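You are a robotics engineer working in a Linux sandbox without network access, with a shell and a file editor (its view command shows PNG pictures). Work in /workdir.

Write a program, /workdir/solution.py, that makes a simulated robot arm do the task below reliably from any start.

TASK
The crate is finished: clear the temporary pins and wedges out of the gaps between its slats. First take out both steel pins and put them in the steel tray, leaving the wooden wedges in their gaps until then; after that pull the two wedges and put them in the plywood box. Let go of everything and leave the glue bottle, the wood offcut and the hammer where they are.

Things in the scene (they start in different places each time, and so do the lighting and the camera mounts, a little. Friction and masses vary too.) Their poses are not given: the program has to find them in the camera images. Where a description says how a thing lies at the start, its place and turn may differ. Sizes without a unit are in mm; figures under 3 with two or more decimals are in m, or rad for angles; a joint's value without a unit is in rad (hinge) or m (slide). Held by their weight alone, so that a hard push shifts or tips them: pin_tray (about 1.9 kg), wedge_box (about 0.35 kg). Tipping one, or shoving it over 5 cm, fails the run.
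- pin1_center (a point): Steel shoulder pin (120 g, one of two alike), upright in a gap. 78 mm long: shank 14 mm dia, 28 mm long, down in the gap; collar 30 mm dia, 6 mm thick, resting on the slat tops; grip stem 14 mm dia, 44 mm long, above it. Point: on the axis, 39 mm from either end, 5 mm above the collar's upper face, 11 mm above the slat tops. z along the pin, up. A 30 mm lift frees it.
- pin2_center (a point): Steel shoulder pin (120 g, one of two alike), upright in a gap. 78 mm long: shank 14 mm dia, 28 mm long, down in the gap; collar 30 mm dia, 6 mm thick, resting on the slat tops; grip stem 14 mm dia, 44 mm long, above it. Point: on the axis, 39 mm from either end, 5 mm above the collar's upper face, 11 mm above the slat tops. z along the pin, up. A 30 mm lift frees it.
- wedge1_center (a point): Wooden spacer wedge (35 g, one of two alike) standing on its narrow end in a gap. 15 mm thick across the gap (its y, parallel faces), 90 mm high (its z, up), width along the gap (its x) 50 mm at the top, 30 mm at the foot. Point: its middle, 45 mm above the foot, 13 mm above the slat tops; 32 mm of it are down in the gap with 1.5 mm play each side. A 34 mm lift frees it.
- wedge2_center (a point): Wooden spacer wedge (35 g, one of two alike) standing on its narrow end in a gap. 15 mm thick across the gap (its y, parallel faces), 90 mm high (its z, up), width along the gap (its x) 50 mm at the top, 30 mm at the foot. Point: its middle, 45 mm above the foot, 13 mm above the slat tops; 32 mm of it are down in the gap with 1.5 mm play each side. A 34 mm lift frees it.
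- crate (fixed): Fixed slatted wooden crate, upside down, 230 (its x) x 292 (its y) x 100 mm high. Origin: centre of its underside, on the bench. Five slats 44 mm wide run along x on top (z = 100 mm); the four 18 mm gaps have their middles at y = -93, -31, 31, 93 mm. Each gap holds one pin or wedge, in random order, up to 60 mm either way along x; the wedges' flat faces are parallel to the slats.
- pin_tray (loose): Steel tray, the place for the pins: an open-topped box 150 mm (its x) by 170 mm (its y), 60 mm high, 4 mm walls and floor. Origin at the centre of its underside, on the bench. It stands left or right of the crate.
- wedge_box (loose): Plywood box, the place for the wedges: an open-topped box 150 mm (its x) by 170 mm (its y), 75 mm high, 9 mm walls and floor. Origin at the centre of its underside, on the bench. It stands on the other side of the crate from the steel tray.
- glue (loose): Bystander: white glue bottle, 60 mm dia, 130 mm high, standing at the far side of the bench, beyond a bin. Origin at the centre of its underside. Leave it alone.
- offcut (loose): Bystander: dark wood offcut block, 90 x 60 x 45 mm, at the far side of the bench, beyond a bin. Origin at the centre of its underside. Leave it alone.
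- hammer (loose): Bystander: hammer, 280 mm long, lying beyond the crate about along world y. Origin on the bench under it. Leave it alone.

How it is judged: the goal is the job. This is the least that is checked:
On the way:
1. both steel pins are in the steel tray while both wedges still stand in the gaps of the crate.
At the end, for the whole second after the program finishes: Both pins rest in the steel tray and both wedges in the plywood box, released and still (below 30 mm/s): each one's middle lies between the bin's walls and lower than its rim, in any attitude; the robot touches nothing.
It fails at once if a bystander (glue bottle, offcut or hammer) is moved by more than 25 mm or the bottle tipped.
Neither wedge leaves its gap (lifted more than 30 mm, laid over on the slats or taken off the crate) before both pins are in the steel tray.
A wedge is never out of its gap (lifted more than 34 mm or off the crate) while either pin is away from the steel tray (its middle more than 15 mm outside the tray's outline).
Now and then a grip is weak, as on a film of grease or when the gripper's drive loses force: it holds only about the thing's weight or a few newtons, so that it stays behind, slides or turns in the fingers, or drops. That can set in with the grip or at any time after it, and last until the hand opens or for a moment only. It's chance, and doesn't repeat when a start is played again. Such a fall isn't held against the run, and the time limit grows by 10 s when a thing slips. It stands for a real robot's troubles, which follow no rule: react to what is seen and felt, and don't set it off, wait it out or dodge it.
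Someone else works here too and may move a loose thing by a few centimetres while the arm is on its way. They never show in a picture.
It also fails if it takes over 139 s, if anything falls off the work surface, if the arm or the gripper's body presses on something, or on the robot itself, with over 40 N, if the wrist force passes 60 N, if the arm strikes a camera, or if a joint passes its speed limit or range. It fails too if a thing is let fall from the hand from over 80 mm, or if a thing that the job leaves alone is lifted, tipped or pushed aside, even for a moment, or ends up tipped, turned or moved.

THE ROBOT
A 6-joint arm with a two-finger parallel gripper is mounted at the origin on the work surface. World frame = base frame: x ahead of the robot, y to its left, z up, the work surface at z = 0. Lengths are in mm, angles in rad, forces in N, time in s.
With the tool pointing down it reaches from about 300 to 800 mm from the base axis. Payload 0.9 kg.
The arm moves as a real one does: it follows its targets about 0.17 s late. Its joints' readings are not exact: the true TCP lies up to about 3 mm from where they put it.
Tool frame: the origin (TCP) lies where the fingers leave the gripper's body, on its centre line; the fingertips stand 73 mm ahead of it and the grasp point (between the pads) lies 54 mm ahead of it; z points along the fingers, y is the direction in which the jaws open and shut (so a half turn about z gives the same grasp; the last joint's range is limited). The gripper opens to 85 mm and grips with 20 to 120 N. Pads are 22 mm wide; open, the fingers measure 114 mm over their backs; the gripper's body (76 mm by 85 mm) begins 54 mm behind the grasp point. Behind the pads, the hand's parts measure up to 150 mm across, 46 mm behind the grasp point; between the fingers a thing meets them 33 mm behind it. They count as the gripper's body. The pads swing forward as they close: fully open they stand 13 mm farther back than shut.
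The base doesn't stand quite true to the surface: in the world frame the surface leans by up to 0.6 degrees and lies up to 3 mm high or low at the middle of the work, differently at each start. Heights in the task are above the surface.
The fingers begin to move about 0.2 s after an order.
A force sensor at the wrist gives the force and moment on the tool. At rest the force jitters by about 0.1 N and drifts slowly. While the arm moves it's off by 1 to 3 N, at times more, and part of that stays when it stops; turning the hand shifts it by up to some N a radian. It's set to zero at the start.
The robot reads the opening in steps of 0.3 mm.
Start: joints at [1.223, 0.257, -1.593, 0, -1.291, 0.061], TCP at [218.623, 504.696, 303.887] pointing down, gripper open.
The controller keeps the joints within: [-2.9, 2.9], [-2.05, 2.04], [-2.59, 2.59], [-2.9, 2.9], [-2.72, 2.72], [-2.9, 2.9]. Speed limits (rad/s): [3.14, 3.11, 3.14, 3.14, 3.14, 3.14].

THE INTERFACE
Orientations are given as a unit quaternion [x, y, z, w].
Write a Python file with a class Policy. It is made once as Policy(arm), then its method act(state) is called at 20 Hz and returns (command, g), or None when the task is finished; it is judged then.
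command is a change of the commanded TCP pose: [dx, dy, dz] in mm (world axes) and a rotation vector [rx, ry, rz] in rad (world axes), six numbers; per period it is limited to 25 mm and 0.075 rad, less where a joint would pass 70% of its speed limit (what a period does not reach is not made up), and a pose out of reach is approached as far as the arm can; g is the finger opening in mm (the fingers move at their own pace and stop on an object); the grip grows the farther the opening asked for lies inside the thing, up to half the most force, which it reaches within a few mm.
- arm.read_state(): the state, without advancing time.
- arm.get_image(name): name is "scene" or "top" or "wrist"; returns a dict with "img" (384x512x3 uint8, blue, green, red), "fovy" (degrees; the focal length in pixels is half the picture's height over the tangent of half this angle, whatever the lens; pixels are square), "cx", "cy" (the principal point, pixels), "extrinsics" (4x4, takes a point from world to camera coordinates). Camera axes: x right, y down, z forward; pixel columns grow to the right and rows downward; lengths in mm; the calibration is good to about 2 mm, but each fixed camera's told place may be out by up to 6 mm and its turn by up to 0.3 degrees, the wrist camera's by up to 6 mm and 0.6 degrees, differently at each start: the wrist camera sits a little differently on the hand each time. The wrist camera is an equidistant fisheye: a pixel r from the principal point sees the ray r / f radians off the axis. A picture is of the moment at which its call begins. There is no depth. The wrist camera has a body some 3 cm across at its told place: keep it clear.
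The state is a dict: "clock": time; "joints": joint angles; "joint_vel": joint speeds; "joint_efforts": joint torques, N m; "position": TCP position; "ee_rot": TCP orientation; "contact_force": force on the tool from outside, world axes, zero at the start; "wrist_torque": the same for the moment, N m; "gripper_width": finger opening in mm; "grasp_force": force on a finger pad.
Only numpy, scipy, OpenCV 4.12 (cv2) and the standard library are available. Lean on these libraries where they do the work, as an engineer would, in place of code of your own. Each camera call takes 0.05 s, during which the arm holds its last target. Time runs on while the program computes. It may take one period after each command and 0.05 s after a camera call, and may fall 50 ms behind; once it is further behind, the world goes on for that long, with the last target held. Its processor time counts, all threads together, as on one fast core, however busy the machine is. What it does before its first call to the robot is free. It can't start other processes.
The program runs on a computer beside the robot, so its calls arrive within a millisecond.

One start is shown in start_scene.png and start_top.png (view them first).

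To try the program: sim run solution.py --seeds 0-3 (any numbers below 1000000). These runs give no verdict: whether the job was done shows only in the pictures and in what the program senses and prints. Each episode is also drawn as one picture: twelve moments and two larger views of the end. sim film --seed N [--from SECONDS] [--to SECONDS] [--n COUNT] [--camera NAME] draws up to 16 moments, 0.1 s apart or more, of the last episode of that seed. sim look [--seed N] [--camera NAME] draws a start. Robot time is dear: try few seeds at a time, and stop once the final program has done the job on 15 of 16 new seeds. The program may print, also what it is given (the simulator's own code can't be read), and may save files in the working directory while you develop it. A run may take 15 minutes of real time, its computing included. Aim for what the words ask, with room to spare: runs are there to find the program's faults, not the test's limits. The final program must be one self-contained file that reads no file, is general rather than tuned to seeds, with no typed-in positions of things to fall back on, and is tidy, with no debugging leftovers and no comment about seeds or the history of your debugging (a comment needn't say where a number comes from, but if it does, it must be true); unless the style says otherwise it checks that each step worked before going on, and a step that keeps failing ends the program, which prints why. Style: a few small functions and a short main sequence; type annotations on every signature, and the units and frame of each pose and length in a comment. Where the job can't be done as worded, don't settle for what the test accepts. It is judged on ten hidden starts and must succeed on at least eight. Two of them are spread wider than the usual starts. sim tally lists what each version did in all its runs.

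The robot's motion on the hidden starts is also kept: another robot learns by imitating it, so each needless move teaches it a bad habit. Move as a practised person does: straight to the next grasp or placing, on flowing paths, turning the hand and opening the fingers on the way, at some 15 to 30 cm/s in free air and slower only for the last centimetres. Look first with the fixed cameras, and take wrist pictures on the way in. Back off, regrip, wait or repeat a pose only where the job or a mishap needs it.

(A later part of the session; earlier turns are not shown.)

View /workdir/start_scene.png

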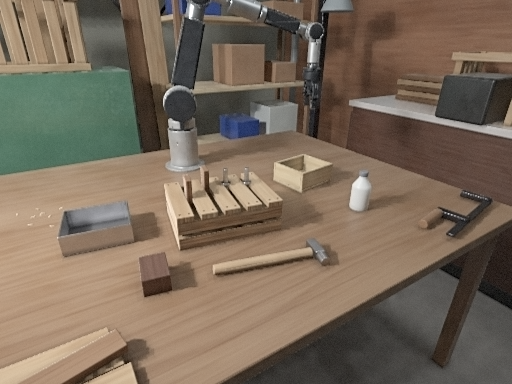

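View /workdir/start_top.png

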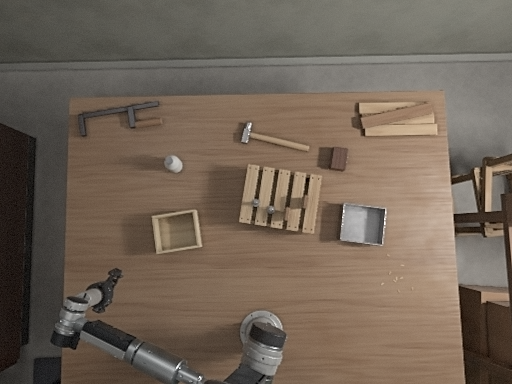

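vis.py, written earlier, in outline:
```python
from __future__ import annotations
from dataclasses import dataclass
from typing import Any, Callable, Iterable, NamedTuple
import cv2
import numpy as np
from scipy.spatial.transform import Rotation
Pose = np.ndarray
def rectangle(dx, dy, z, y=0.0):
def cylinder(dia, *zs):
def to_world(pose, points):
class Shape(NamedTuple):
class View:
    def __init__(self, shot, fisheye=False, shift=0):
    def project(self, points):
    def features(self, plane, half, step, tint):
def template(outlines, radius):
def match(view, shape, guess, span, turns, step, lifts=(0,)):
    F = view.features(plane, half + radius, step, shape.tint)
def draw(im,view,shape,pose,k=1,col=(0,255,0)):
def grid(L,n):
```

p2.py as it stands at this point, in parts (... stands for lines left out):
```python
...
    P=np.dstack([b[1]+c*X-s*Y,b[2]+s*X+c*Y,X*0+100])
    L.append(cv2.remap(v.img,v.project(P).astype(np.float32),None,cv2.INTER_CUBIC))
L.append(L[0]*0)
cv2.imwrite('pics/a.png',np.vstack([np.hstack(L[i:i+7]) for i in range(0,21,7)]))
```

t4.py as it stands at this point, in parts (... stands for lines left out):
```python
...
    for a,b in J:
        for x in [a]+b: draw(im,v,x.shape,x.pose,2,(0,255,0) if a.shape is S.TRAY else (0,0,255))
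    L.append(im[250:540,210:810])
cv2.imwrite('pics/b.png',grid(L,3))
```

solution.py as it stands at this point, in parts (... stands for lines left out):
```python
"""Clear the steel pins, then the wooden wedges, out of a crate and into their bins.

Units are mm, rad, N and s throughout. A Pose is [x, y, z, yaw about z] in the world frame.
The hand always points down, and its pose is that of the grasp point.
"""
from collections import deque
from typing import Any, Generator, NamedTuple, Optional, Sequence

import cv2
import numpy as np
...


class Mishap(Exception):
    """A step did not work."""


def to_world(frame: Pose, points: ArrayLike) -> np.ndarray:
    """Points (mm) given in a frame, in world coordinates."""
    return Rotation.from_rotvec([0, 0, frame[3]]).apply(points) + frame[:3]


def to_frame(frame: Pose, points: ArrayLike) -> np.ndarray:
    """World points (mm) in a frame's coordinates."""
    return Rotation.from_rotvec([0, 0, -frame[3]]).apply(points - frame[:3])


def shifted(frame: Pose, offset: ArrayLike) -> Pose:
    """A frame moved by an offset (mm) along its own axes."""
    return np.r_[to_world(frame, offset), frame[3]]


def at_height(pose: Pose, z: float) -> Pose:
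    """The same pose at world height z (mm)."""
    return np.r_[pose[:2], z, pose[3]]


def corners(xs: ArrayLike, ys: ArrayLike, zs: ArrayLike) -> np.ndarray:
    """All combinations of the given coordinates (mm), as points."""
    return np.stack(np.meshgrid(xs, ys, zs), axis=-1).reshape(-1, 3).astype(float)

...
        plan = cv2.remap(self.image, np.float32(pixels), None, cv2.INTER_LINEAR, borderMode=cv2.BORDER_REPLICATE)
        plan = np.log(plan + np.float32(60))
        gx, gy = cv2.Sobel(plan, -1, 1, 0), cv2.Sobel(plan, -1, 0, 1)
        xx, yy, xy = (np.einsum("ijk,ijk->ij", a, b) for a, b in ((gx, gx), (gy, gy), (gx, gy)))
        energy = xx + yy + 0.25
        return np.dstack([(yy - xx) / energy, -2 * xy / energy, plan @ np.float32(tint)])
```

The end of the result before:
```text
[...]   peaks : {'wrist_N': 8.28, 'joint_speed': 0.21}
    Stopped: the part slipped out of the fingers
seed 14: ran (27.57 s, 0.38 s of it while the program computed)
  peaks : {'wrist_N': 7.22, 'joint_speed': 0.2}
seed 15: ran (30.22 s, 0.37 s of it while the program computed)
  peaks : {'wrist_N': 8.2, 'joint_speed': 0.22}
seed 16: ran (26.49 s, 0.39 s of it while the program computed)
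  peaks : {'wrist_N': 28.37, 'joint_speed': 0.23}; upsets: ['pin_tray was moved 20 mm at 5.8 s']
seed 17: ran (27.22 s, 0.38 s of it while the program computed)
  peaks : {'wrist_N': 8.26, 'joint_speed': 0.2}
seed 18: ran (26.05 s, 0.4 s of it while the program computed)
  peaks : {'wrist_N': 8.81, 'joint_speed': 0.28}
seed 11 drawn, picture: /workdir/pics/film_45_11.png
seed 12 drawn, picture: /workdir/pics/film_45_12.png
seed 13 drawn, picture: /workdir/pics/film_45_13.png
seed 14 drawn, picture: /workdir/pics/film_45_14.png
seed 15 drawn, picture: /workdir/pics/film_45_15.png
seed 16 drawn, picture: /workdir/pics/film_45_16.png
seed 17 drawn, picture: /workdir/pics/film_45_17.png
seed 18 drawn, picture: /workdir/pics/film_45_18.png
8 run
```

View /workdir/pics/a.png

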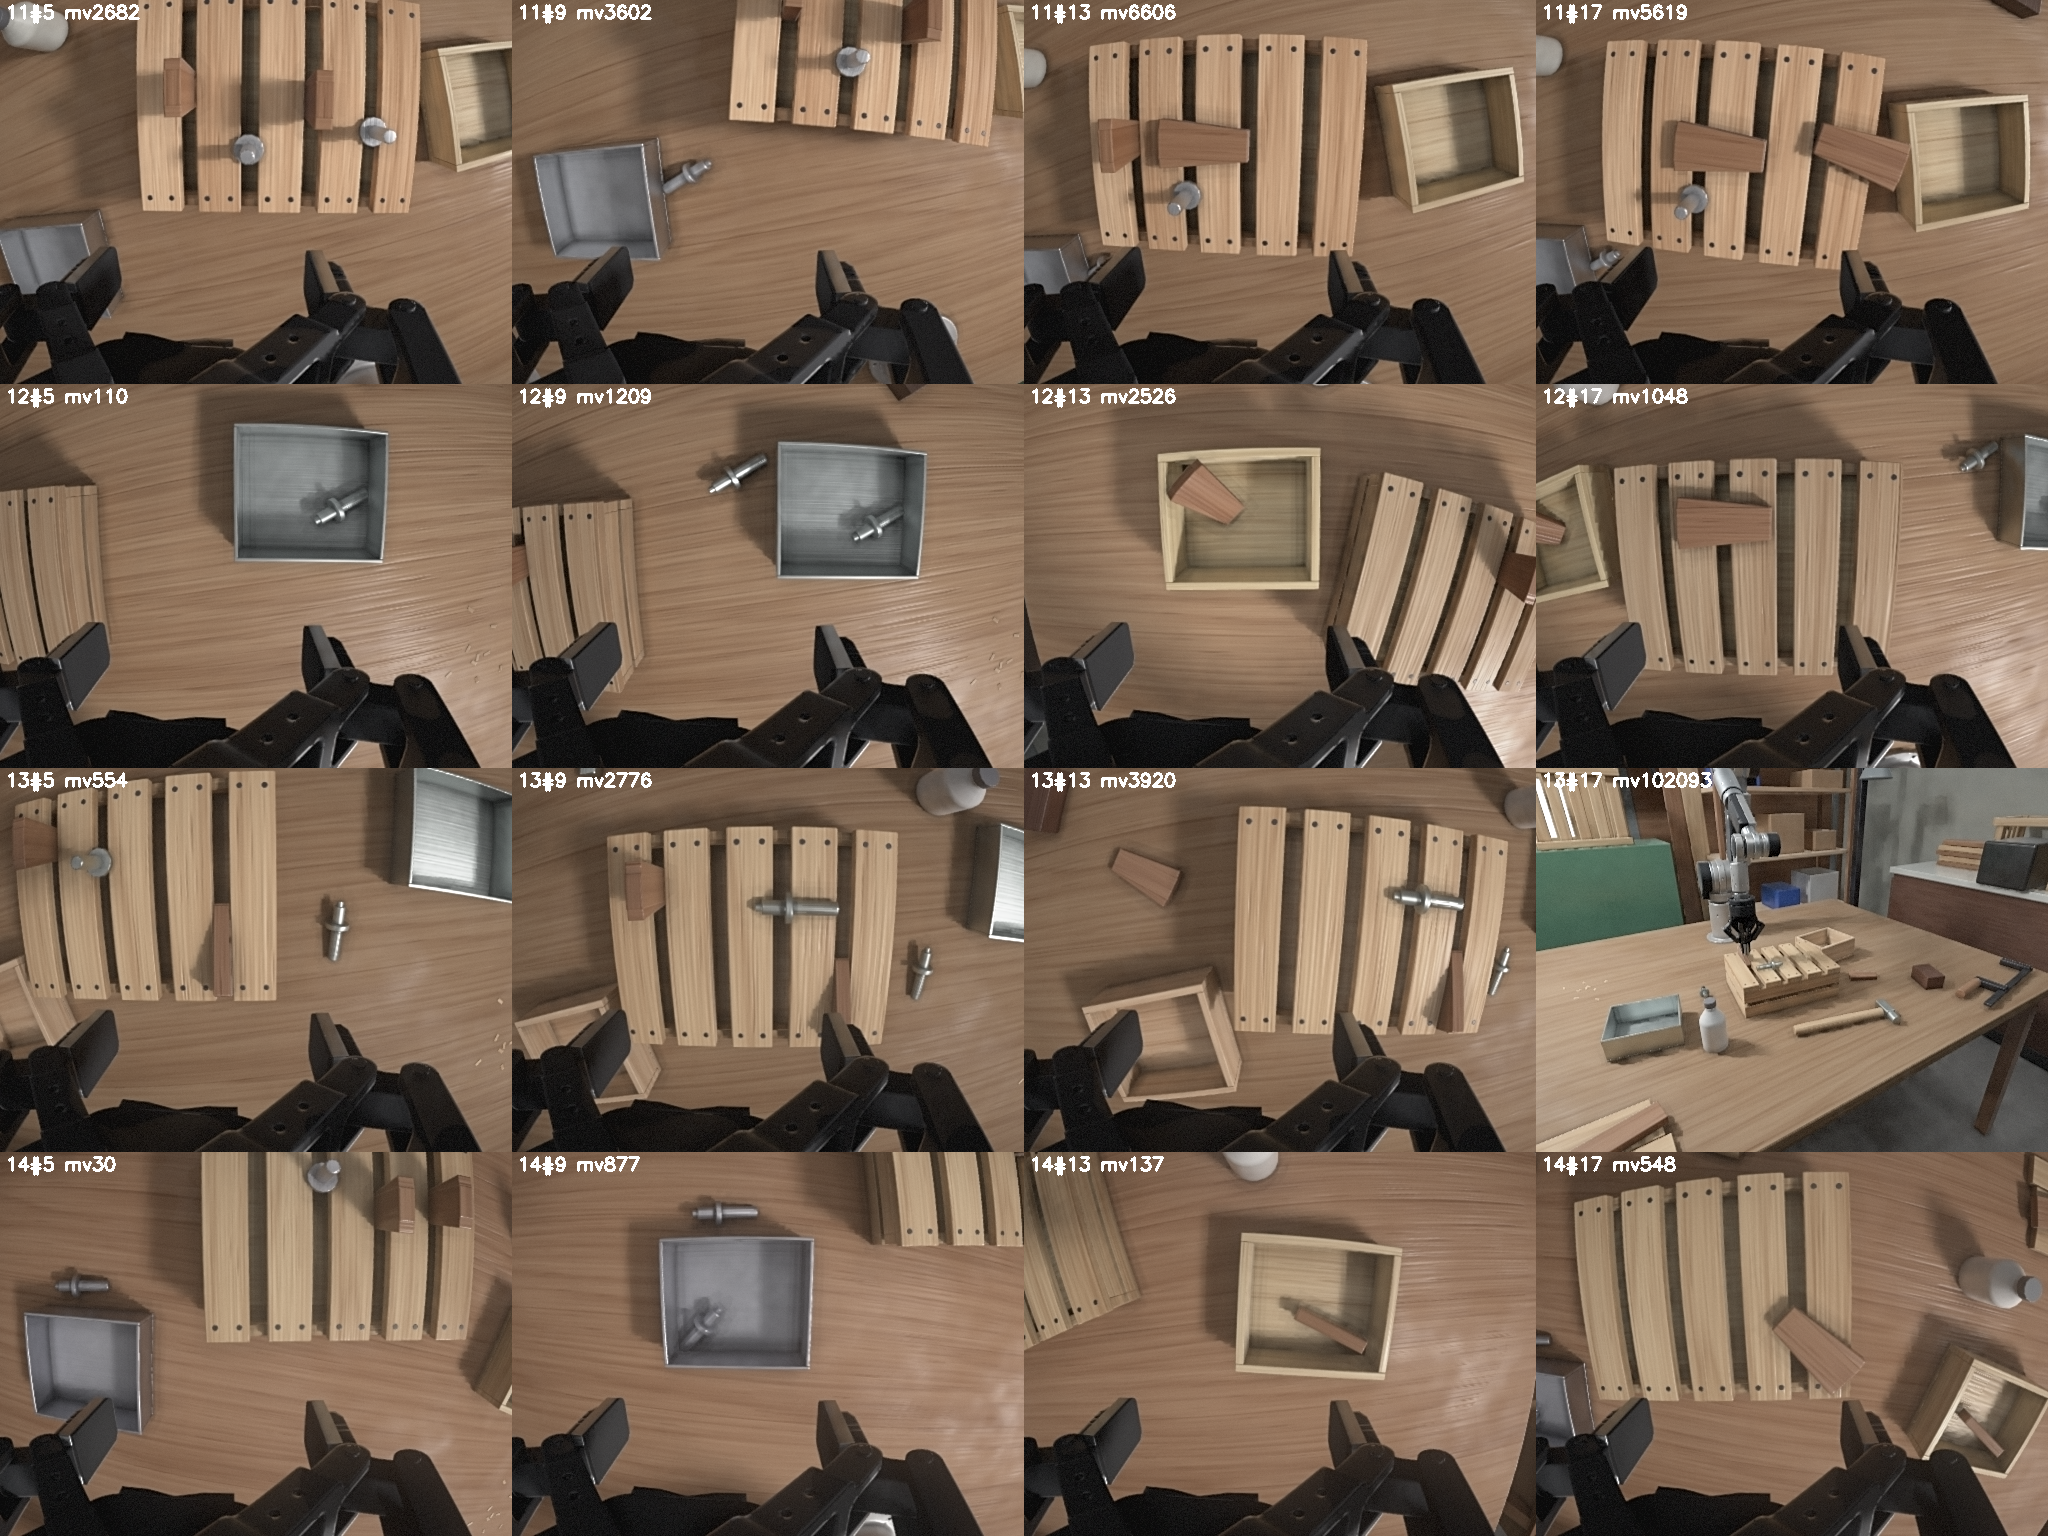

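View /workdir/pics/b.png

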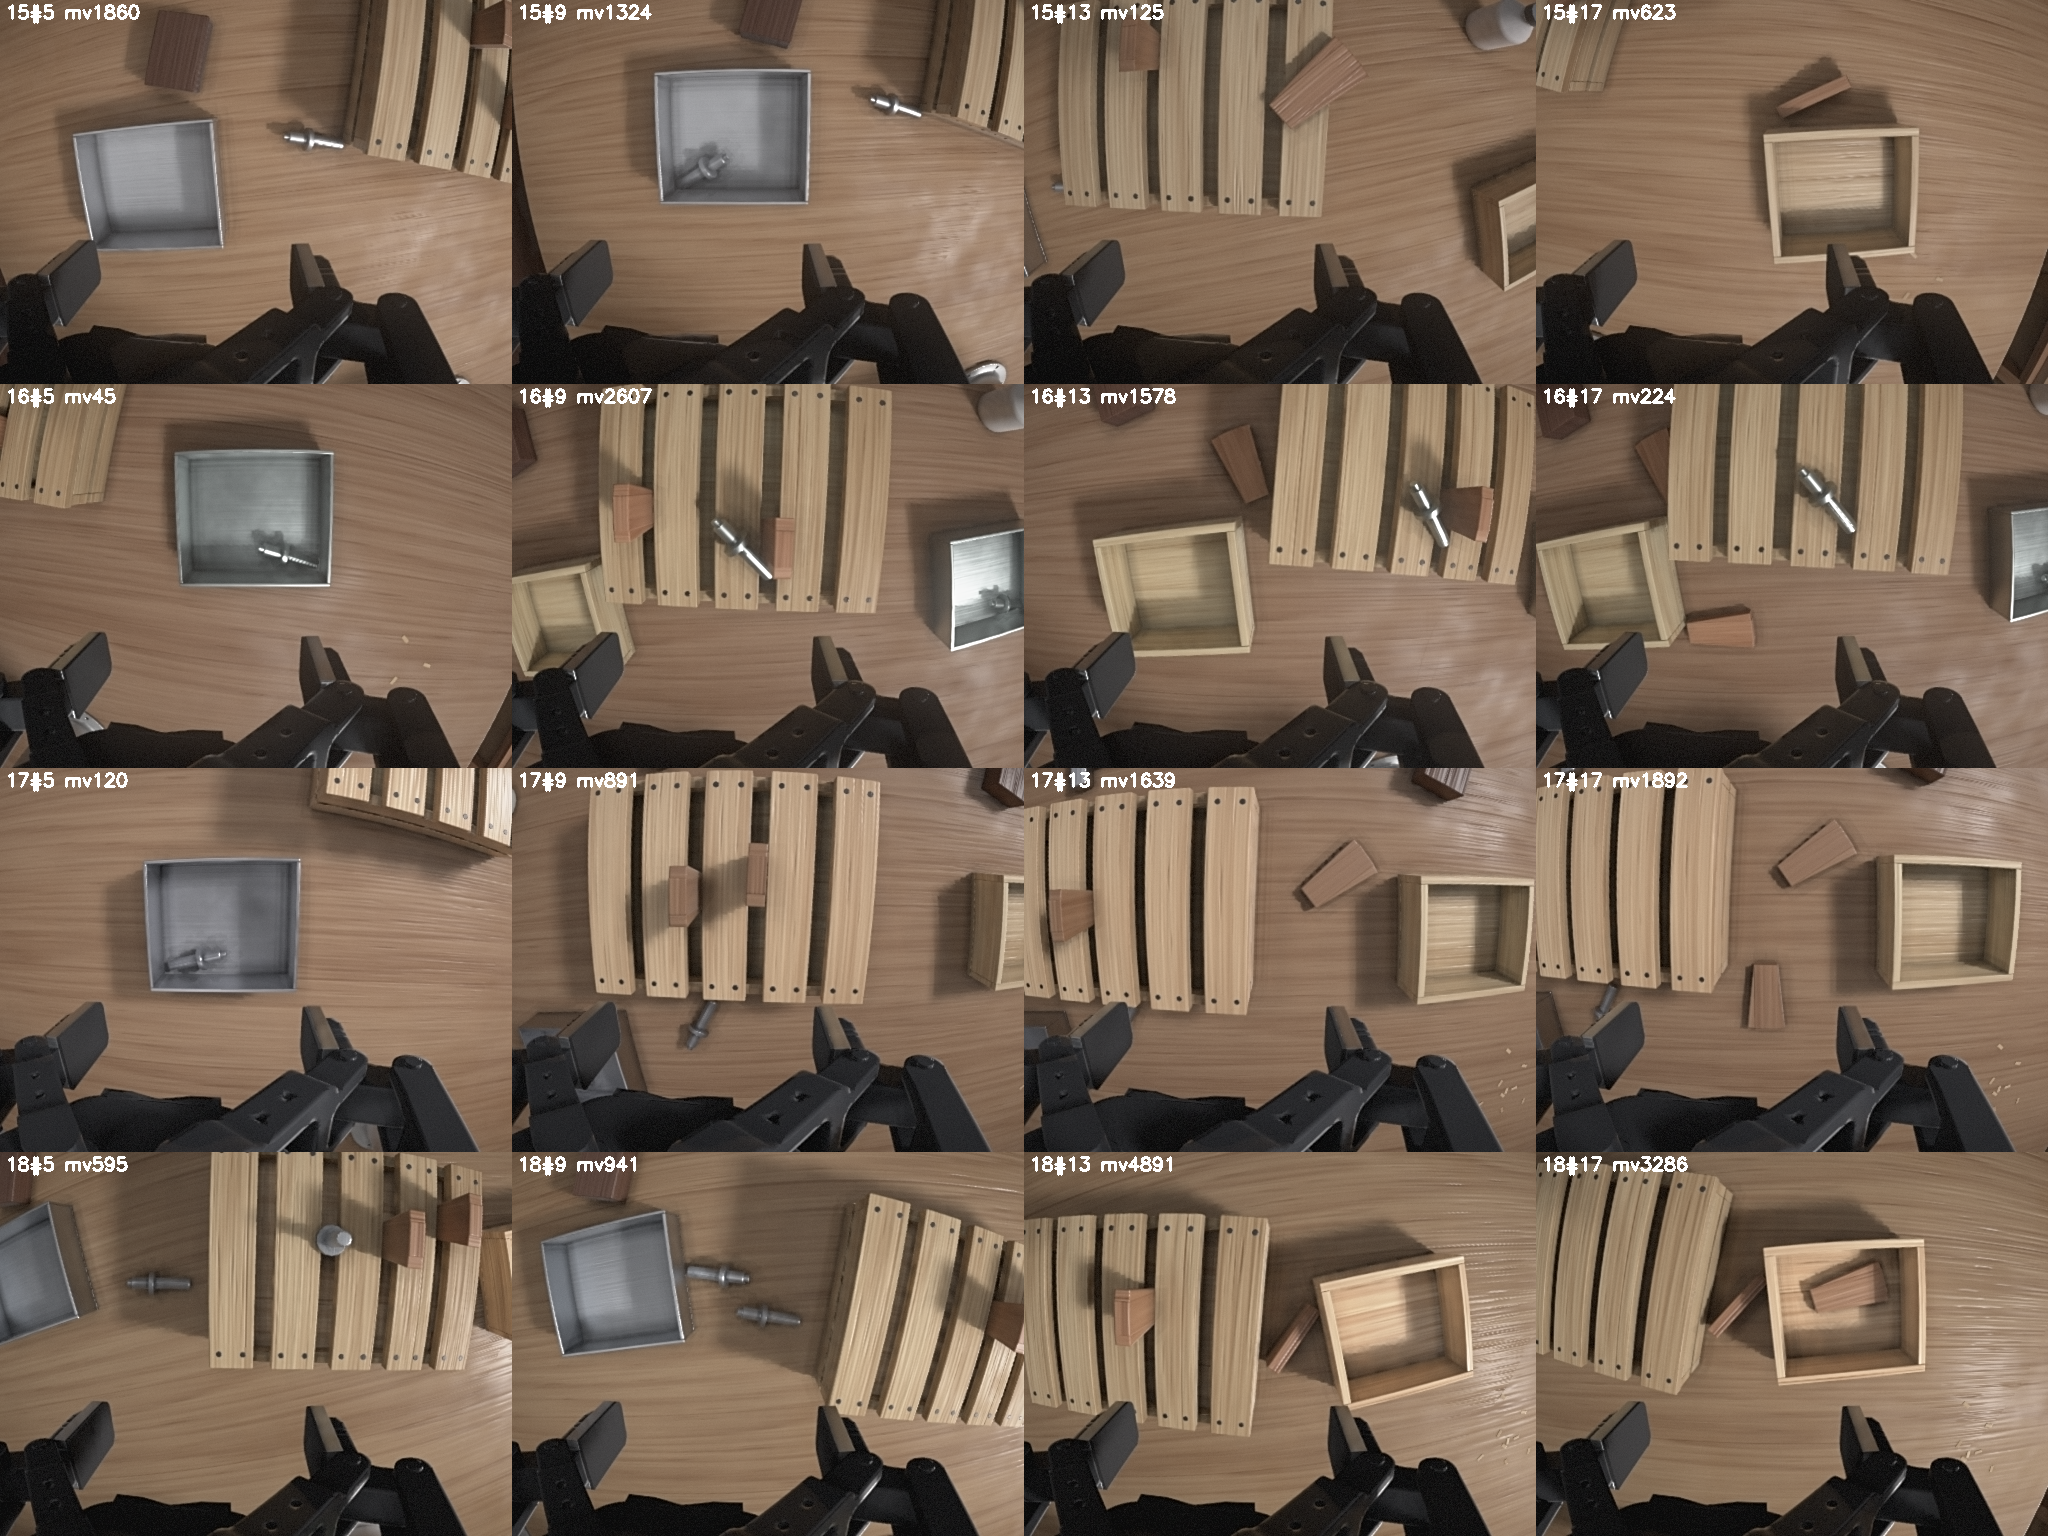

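```bash
cd /workdir; cat > solution.py <<'E'
"""Clear the steel pins, then the wooden wedges, out of a crate and into their bins.

The top camera gives the layout; the wrist camera refines each pose on the way in. Everything is
found the same way, by matching the outline and tint of its model against a picture.

Units are mm, rad, N and s. A Pose is [x, y, z, yaw about z] in the world frame. The hand always
points down: its pose is the grasp point's, with x along tool x and z up.
"""
from collections import deque
from dataclasses import dataclass
from typing import Any, Callable, Generator, Optional, Sequence

import cv2
import numpy as np
from numpy.typing import ArrayLike
from scipy.spatial.transform import Rotation

cv2.setNumThreads(1)

Pose = np.ndarray
Region = Callable[[np.ndarray], np.ndarray]  # world points (mm) -> which of them belong to it
Command = tuple[np.ndarray, float]  # TCP step (mm and rad, world axes), finger opening (mm)
Steps = Generator[Command, None, Any]

PERIOD = 0.05  # s
FAST, SLOW, CREEP = 280.0, 130.0, 40.0  # mm/s: in free air, near things, when about to touch
TURN_RATE = 1.2  # rad/s
TOUCH, KNOCK = 4.0, 20.0  # N at the wrist
GRASP_AHEAD = 54.0  # mm from the TCP to the grasp point, along tool z
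SLAT_Z = 100.0  # mm, world height of the slat tops
HOVER_Z, LOOKOUT_Z = 210.0, 290.0  # mm, world heights of the empty hand: travelling, searching
GAPS = (-93.0, -31.0, 31.0, 93.0)  # mm, crate y
SLOT = 30.0  # mm, bin y: the two parts go this far to either side of the bin's middle
MIN_SCORE = 0.35  # a poorer match is no sighting
TRIES = 5  # per part


class Mishap(Exception):
    """A step did not work."""


# ---------------------------------------------------------------- geometry and models

def to_world(frame: Pose, points: ArrayLike) -> np.ndarray:
    """Points (mm) given in a frame, in world coordinates."""
    return Rotation.from_rotvec([0, 0, frame[3]]).apply(points) + frame[:3]


def to_frame(frame: Pose, points: ArrayLike) -> np.ndarray:
    """World points (mm) in a frame's coordinates."""
    return Rotation.from_rotvec([0, 0, -frame[3]]).apply(points - frame[:3])


def shifted(frame: Pose, offset: ArrayLike) -> Pose:
    """A frame moved by an offset (mm) along its own axes."""
    return np.r_[to_world(frame, offset), frame[3]]


def at_height(pose: Pose, z: float) -> Pose:
    """The same pose at world height z (mm)."""
    return np.r_[pose[:2], z, pose[3]]


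def grid(xs: ArrayLike, ys: ArrayLike, zs: ArrayLike) -> np.ndarray:
    """All combinations of the given coordinates (mm), as points."""
    return np.stack(np.meshgrid(xs, ys, zs), axis=-1).reshape(-1, 3).astype(float)


def rectangle(dx: float, dy: float, z: float) -> np.ndarray:
    """Corners (mm) of a level rectangle centred on the z axis."""
    return grid((-dx / 2, dx / 2), (-dy / 2, dy / 2), z)


def circles(diameter: float, *zs: float) -> np.ndarray:
    """Points (mm) on level circles centred on the z axis."""
    rim = diameter / 2 * np.exp(2j * np.pi * np.arange(16) / 16)
    return np.array([(point.real, point.imag, z) for point in rim for z in zs])


def toppled(hulls: list[np.ndarray], axes: str, degrees: ArrayLike) -> list[np.ndarray]:
    """Hulls (mm) turned about the named axes and set down on z = 0."""
    turned = [Rotation.from_euler(axes, degrees, degrees=True).apply(hull) for hull in hulls]
    return [hull - (0, 0, np.vstack(turned)[:, 2].min()) for hull in turned]


@dataclass(frozen=True, eq=False)
class Shape:
    """A thing in one attitude. Lengths are mm in its own frame, z = 0 being the surface it is on."""
    hulls: list[np.ndarray]  # convex pieces; later ones hide earlier ones
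    tint: Sequence[float] = (0, 0, 0)  # weights on log blue, green, red that make it stand out
    grasps: Sequence[Sequence[float]] = ()  # grasp points, best first; the jaws shut along y
    opening: float = 40.0  # between the fingers as they come and go
    bottom: float = 0.0  # z of a part's lowest point, or of a bin's floor


@dataclass(eq=False)
class Thing:
    """A shape where it was last seen, and how well it matched."""
    shape: Shape
    pose: Pose
    score: float

    def distance(self, points: np.ndarray) -> np.ndarray:
        """How far (mm) world points lie outside its footprint; negative inside."""
        half = np.abs(np.vstack(self.shape.hulls)[:, :2]).max(axis=0)
        return (np.abs(to_frame(self.pose, points)[..., :2]) - half).max(axis=-1)

    def top(self) -> float:
        """World height (mm) of its highest point."""
        return self.pose[2] + np.vstack(self.shape.hulls)[:, 2].max()


GREY, REDDISH, DARK = (2.5, 0, -2.5), (6, -18, 12), (-0.1, -0.1, -0.1)
CRATE = Shape([rectangle(230, 44, SLAT_Z) + (0, y, 0) for y in range(-124, 125, 62)])
TRAY = Shape([rectangle(150, 170, 60), rectangle(142, 162, 60)], GREY, bottom=4)
BOX = Shape([rectangle(150, 170, 75), rectangle(132, 152, 75)], bottom=9)
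PIN = Shape([circles(30, 0, 6), circles(14, 6, 50), circles(14, 50)], GREY, [(0, 0, 34)], bottom=-28)
WEDGE = Shape([np.r_[rectangle(37, 15, 0), rectangle(50, 15, 58)], rectangle(50, 15, 58)],
              REDDISH, [(0, 0, 38)], bottom=-32)
FILLED_GAP = Shape([rectangle(46, 10, 10)], (10, -30, 45))  # a wedge from afar: a bright, reddish stretch
OPEN_PADS = Shape([grid(xs, np.multiply(side, ys), (-4.5, 30))  # hand frame: each pad's face and edge
                   for side in (-1, 1) for xs, ys in (((-10, 10), 42.7), (10, (42.7, 50.2)))], DARK)
WHOLE_PIN = [circles(14, -35, -11), circles(14, -5, 39), circles(30, -11, -5)]
WHOLE_WEDGE = np.r_[rectangle(30, 15, -45), rectangle(50, 15, 45)]
LYING_PIN = Shape(toppled(WHOLE_PIN, "y", 100), GREY, [(16, 0, 23), (28, 0, 23), (-28, 0, 27)])
FLAT_WEDGE = Shape(toppled([WHOLE_WEDGE], "xz", (90, 90)), REDDISH, [(x, 0, 23) for x in (5, 30, -25)], 70)
EDGE_WEDGE = Shape(toppled([WHOLE_WEDGE, WHOLE_WEDGE[::2]], "y", 83.7), REDDISH, [(x, 0, 36) for x in (10, 32, -20)])
SUNK_WEDGE = Shape([np.r_[grid((-38, 48), (-7.5, 7.5), 0), grid(42, (-7.5, 7.5), 18)]], REDDISH, [(28, 0, 23)], bottom=-32)
# How a dropped part may end up: its shape and, in mm, the world height of that shape's frame.
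ON_CRATE = {TRAY: [PIN, LYING_PIN], BOX: [WEDGE, FLAT_WEDGE, SUNK_WEDGE]}
ON_BENCH = {TRAY: [PIN, LYING_PIN], BOX: [WEDGE, FLAT_WEDGE, EDGE_WEDGE]}


# ---------------------------------------------------------------- seeing

class View:
    """One picture; correction (mm, camera axes) is added to the camera's told place."""

    def __init__(self, shot: dict, fisheye: bool = False, correction: ArrayLike = 0.0) -> None:
        self.image = cv2.GaussianBlur(shot["img"], (0, 0), 0.8) if fisheye else shot["img"]
        self.fisheye = fisheye
        self.focal = len(self.image) / 2 / np.tan(np.radians(shot["fovy"]) / 2)  # pixels
        self.centre = np.array([shot["cx"], shot["cy"]])  # pixels
        extrinsics = np.asarray(shot["extrinsics"])
        self.axes = extrinsics[:3, :3]  # world to camera
        self.eye = self.axes.T @ (correction - extrinsics[:3, 3])  # mm, world

    def project(self, points: np.ndarray) -> np.ndarray:
        """Pixels (column, row) of world points (mm)."""
        rays = (points - self.eye) @ self.axes.T
        side = np.hypot(rays[:, 0], rays[:, 1]) + 1e-9
        scale = np.arctan2(side, rays[:, 2]) / side if self.fisheye else 1 / rays[:, 2]
        return self.centre + self.focal * rays[:, :2] * scale[:, None]

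    def features(self, cells: np.ndarray, tint: Sequence[float]) -> np.ndarray:
        """At a level raster of world points (mm): cosine and sine of twice the edge direction, and tint."""
        pixels = np.float32(self.project(cells.reshape(-1, 3)).reshape(*cells.shape[:2], 2))
        plan = cv2.remap(self.image, pixels, None, cv2.INTER_LINEAR, borderMode=cv2.BORDER_REPLICATE)
        plan = np.log(plan + np.float32(60))
        gx, gy = cv2.Sobel(plan, -1, 1, 0), cv2.Sobel(plan, -1, 0, 1)
        xx, yy, xy = (np.einsum("ijk,ijk->ij", a, b) for a, b in ((gx, gx), (gy, gy), (gx, gy)))
        energy = xx + yy + 0.25  # faint edges, such as wood grain, count for little
        return np.dstack([(yy - xx) / energy, -2 * xy / energy, plan @ np.float32(tint)])


def raster(frame: Pose, half: np.ndarray, cell: float) -> np.ndarray:
    """World points (mm), cell mm apart, reaching half cells along a frame's x (columns) and y (rows)."""
    xs, ys = (cell * np.arange(-n, n + 1) for n in half)
    return to_world(frame, grid(xs, ys, 0)).reshape(len(ys), len(xs), 3)


def template(outlines: list[np.ndarray], radius: int) -> np.ndarray:
    """Feature weights that reward edges along the outlines (in cells) and more tint inside than around."""
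    image = np.zeros((2 * radius + 1, 2 * radius + 1, 3), np.float32)
    for points in outlines:
        hull = cv2.convexHull(np.rint((points + radius) * 16).astype(np.int32))[:, 0]
        cv2.fillConvexPoly(image, hull, (0, 0, 1), shift=4)
        for a, b in zip(hull, np.roll(hull, 1, axis=0)):
            angle = 2 * np.arctan2(b[1] - a[1], b[0] - a[0])
            cv2.line(image, a, b, (np.cos(angle), np.sin(angle), 1), shift=4)
    inside = image[..., 2].copy()
    around = cv2.dilate(inside, np.ones((9, 9))) - inside
    image /= np.hypot(image[..., 0], image[..., 1]).sum()
    image[..., 2] = inside / inside.sum() - around / around.sum()
    return image


def best(things: list[Thing]) -> Thing:
    """The best of several matches."""
    return max(things, key=lambda thing: thing.score)


def match(view: View, shape: Shape, guess: Pose, span: ArrayLike, cell: float,
          turns: ArrayLike = (0,), lifts: ArrayLike = (0,), region: Optional[Region] = None) -> Thing:
    """Best fit within span (mm along the guess's x and y), to cell mm, over turns (rad) and lifts (mm)."""
    plane = shifted(guess, (0, 0, np.vstack(shape.hulls)[:, 2].mean()))
    eye = to_frame(plane, view.eye)
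    trials = [np.array([0, 0, lift, turn]) for lift in lifts for turn in turns]
    rays = [[to_world(guess - plane + trial, hull) - eye for hull in shape.hulls] for trial in trials]
    outlines = [[(eye[:2] - r[:, :2] * eye[2] / r[:, 2:]) / cell for r in bundle] for bundle in rays]
    radius = int(max(np.abs(np.vstack(outline)).max() for outline in outlines)) + 6
    half = np.ceil(np.divide(span, cell)).astype(int)
    features = view.features(raster(plane, half + radius, cell), shape.tint)
    places = raster(plane, half, cell)
    mask = np.uint8(region(places.reshape(-1, 3)).reshape(places.shape[:2])) if region else None
    fits = []
    for trial, outline in zip(trials, outlines):
        _, score, _, peak = cv2.minMaxLoc(cv2.matchTemplate(features, template(outline, radius), cv2.TM_CCORR), mask)
        fits.append(Thing(shape, shifted(guess, np.r_[(peak - half) * cell, 0]) + trial, score))
    return best(fits)


def locate(view: View, shape: Shape, guess: Pose, span: ArrayLike, cell: float,
           turn: float = 0.0, region: Optional[Region] = None) -> Thing:
    """Match within span (mm) and turn (rad) of the guess, first to cell mm and then more finely."""
    pitch = 2.5 * cell / np.abs(np.vstack(shape.hulls)[:, :2]).max()  # rad
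    count = np.ceil(turn / pitch)
    rough = match(view, shape, guess, span, cell, pitch * np.arange(-count, count + 1), region=region)
    turns = pitch * np.linspace(-0.5, 0.5, 5) if turn else (0,)
    return match(view, shape, rough.pose, (3 * cell, 3 * cell), cell / 2, turns, region=region)
E
cat > t7.py <<'E'
import solution as S, pickle, numpy as np, cv2, time,sys
from vis import draw,grid
L=[]
nm=lambda s:next(n for n,v in vars(S).items() if v is s)
for f in range(11,19):
    d=pickle.load(open(f'data/d{f}.pkl','rb')); F=d['finds']; crate=S.Thing(S.CRATE,F[0][3],1)
    tray=S.Thing(S.TRAY,max(F[1:3],key=lambda x:x[2])[3],1); box=S.Thing(S.BOX,F[3][3],1)
    for i in (5,9,13,17):
        if d['shots'][i][0]!='wrist': i,home=5,box
        else: home=tray if i<10 else box
        v=S.View(d['shots'][i][1],True,d['corr']); im=d['shots'][i][1]['img'].copy(); ex=[]; o=[]
        for k in range(3):
            t=time.time()
            def free(p):
                m=(np.abs(v.project(p)-(256,125))<(240,110)).all(1)
                for e in ex: m&=np.linalg.norm(v.project(p)-v.project(S.to_world(e.pose,np.vstack(e.shape.hulls))).mean(0),axis=1)>40
                return m
            R=[S.locate(v,s,S.at_height(crate.pose,100),(125,155),2.5,0 if s.bottom else np.pi,free) for s in S.ON_CRATE[home.shape]]
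            R+=[S.locate(v,s,np.r_[v.eye[:2]-(60,0),-s.bottom,home.pose[3]],(220,260),2.5,0 if s.bottom else np.pi,lambda p:free(p)&(crate.distance(p)>0)) for s in S.ON_BENCH[home.shape]]
            b=S.best(R); ex.append(b); c=[(0,255,0),(0,255,255),(255,128,0)][k]; draw(im,v,b.shape,b.pose,col=c)
            e=S.match(v,S.Shape(b.shape.hulls),b.pose,(0,0),1.25).score
            cv2.putText(im,f"{nm(b.shape)} z{b.pose[2]:.0f} {b.score:.2f} e{e:.2f}",(5,330+20*k),0,.6,c,2)
        cv2.putText(im,f"{f}#{i} {time.time()-t:.2f}s",(5,18),0,.6,(255,255,255),2);L.append(im)
cv2.imwrite('pics/a.png',grid(L[:16],4));cv2.imwrite('pics/b.png',grid(L[16:],4))
E
python3 t7.py
```

View /workdir/pics/a.png

View /workdir/pics/b.png

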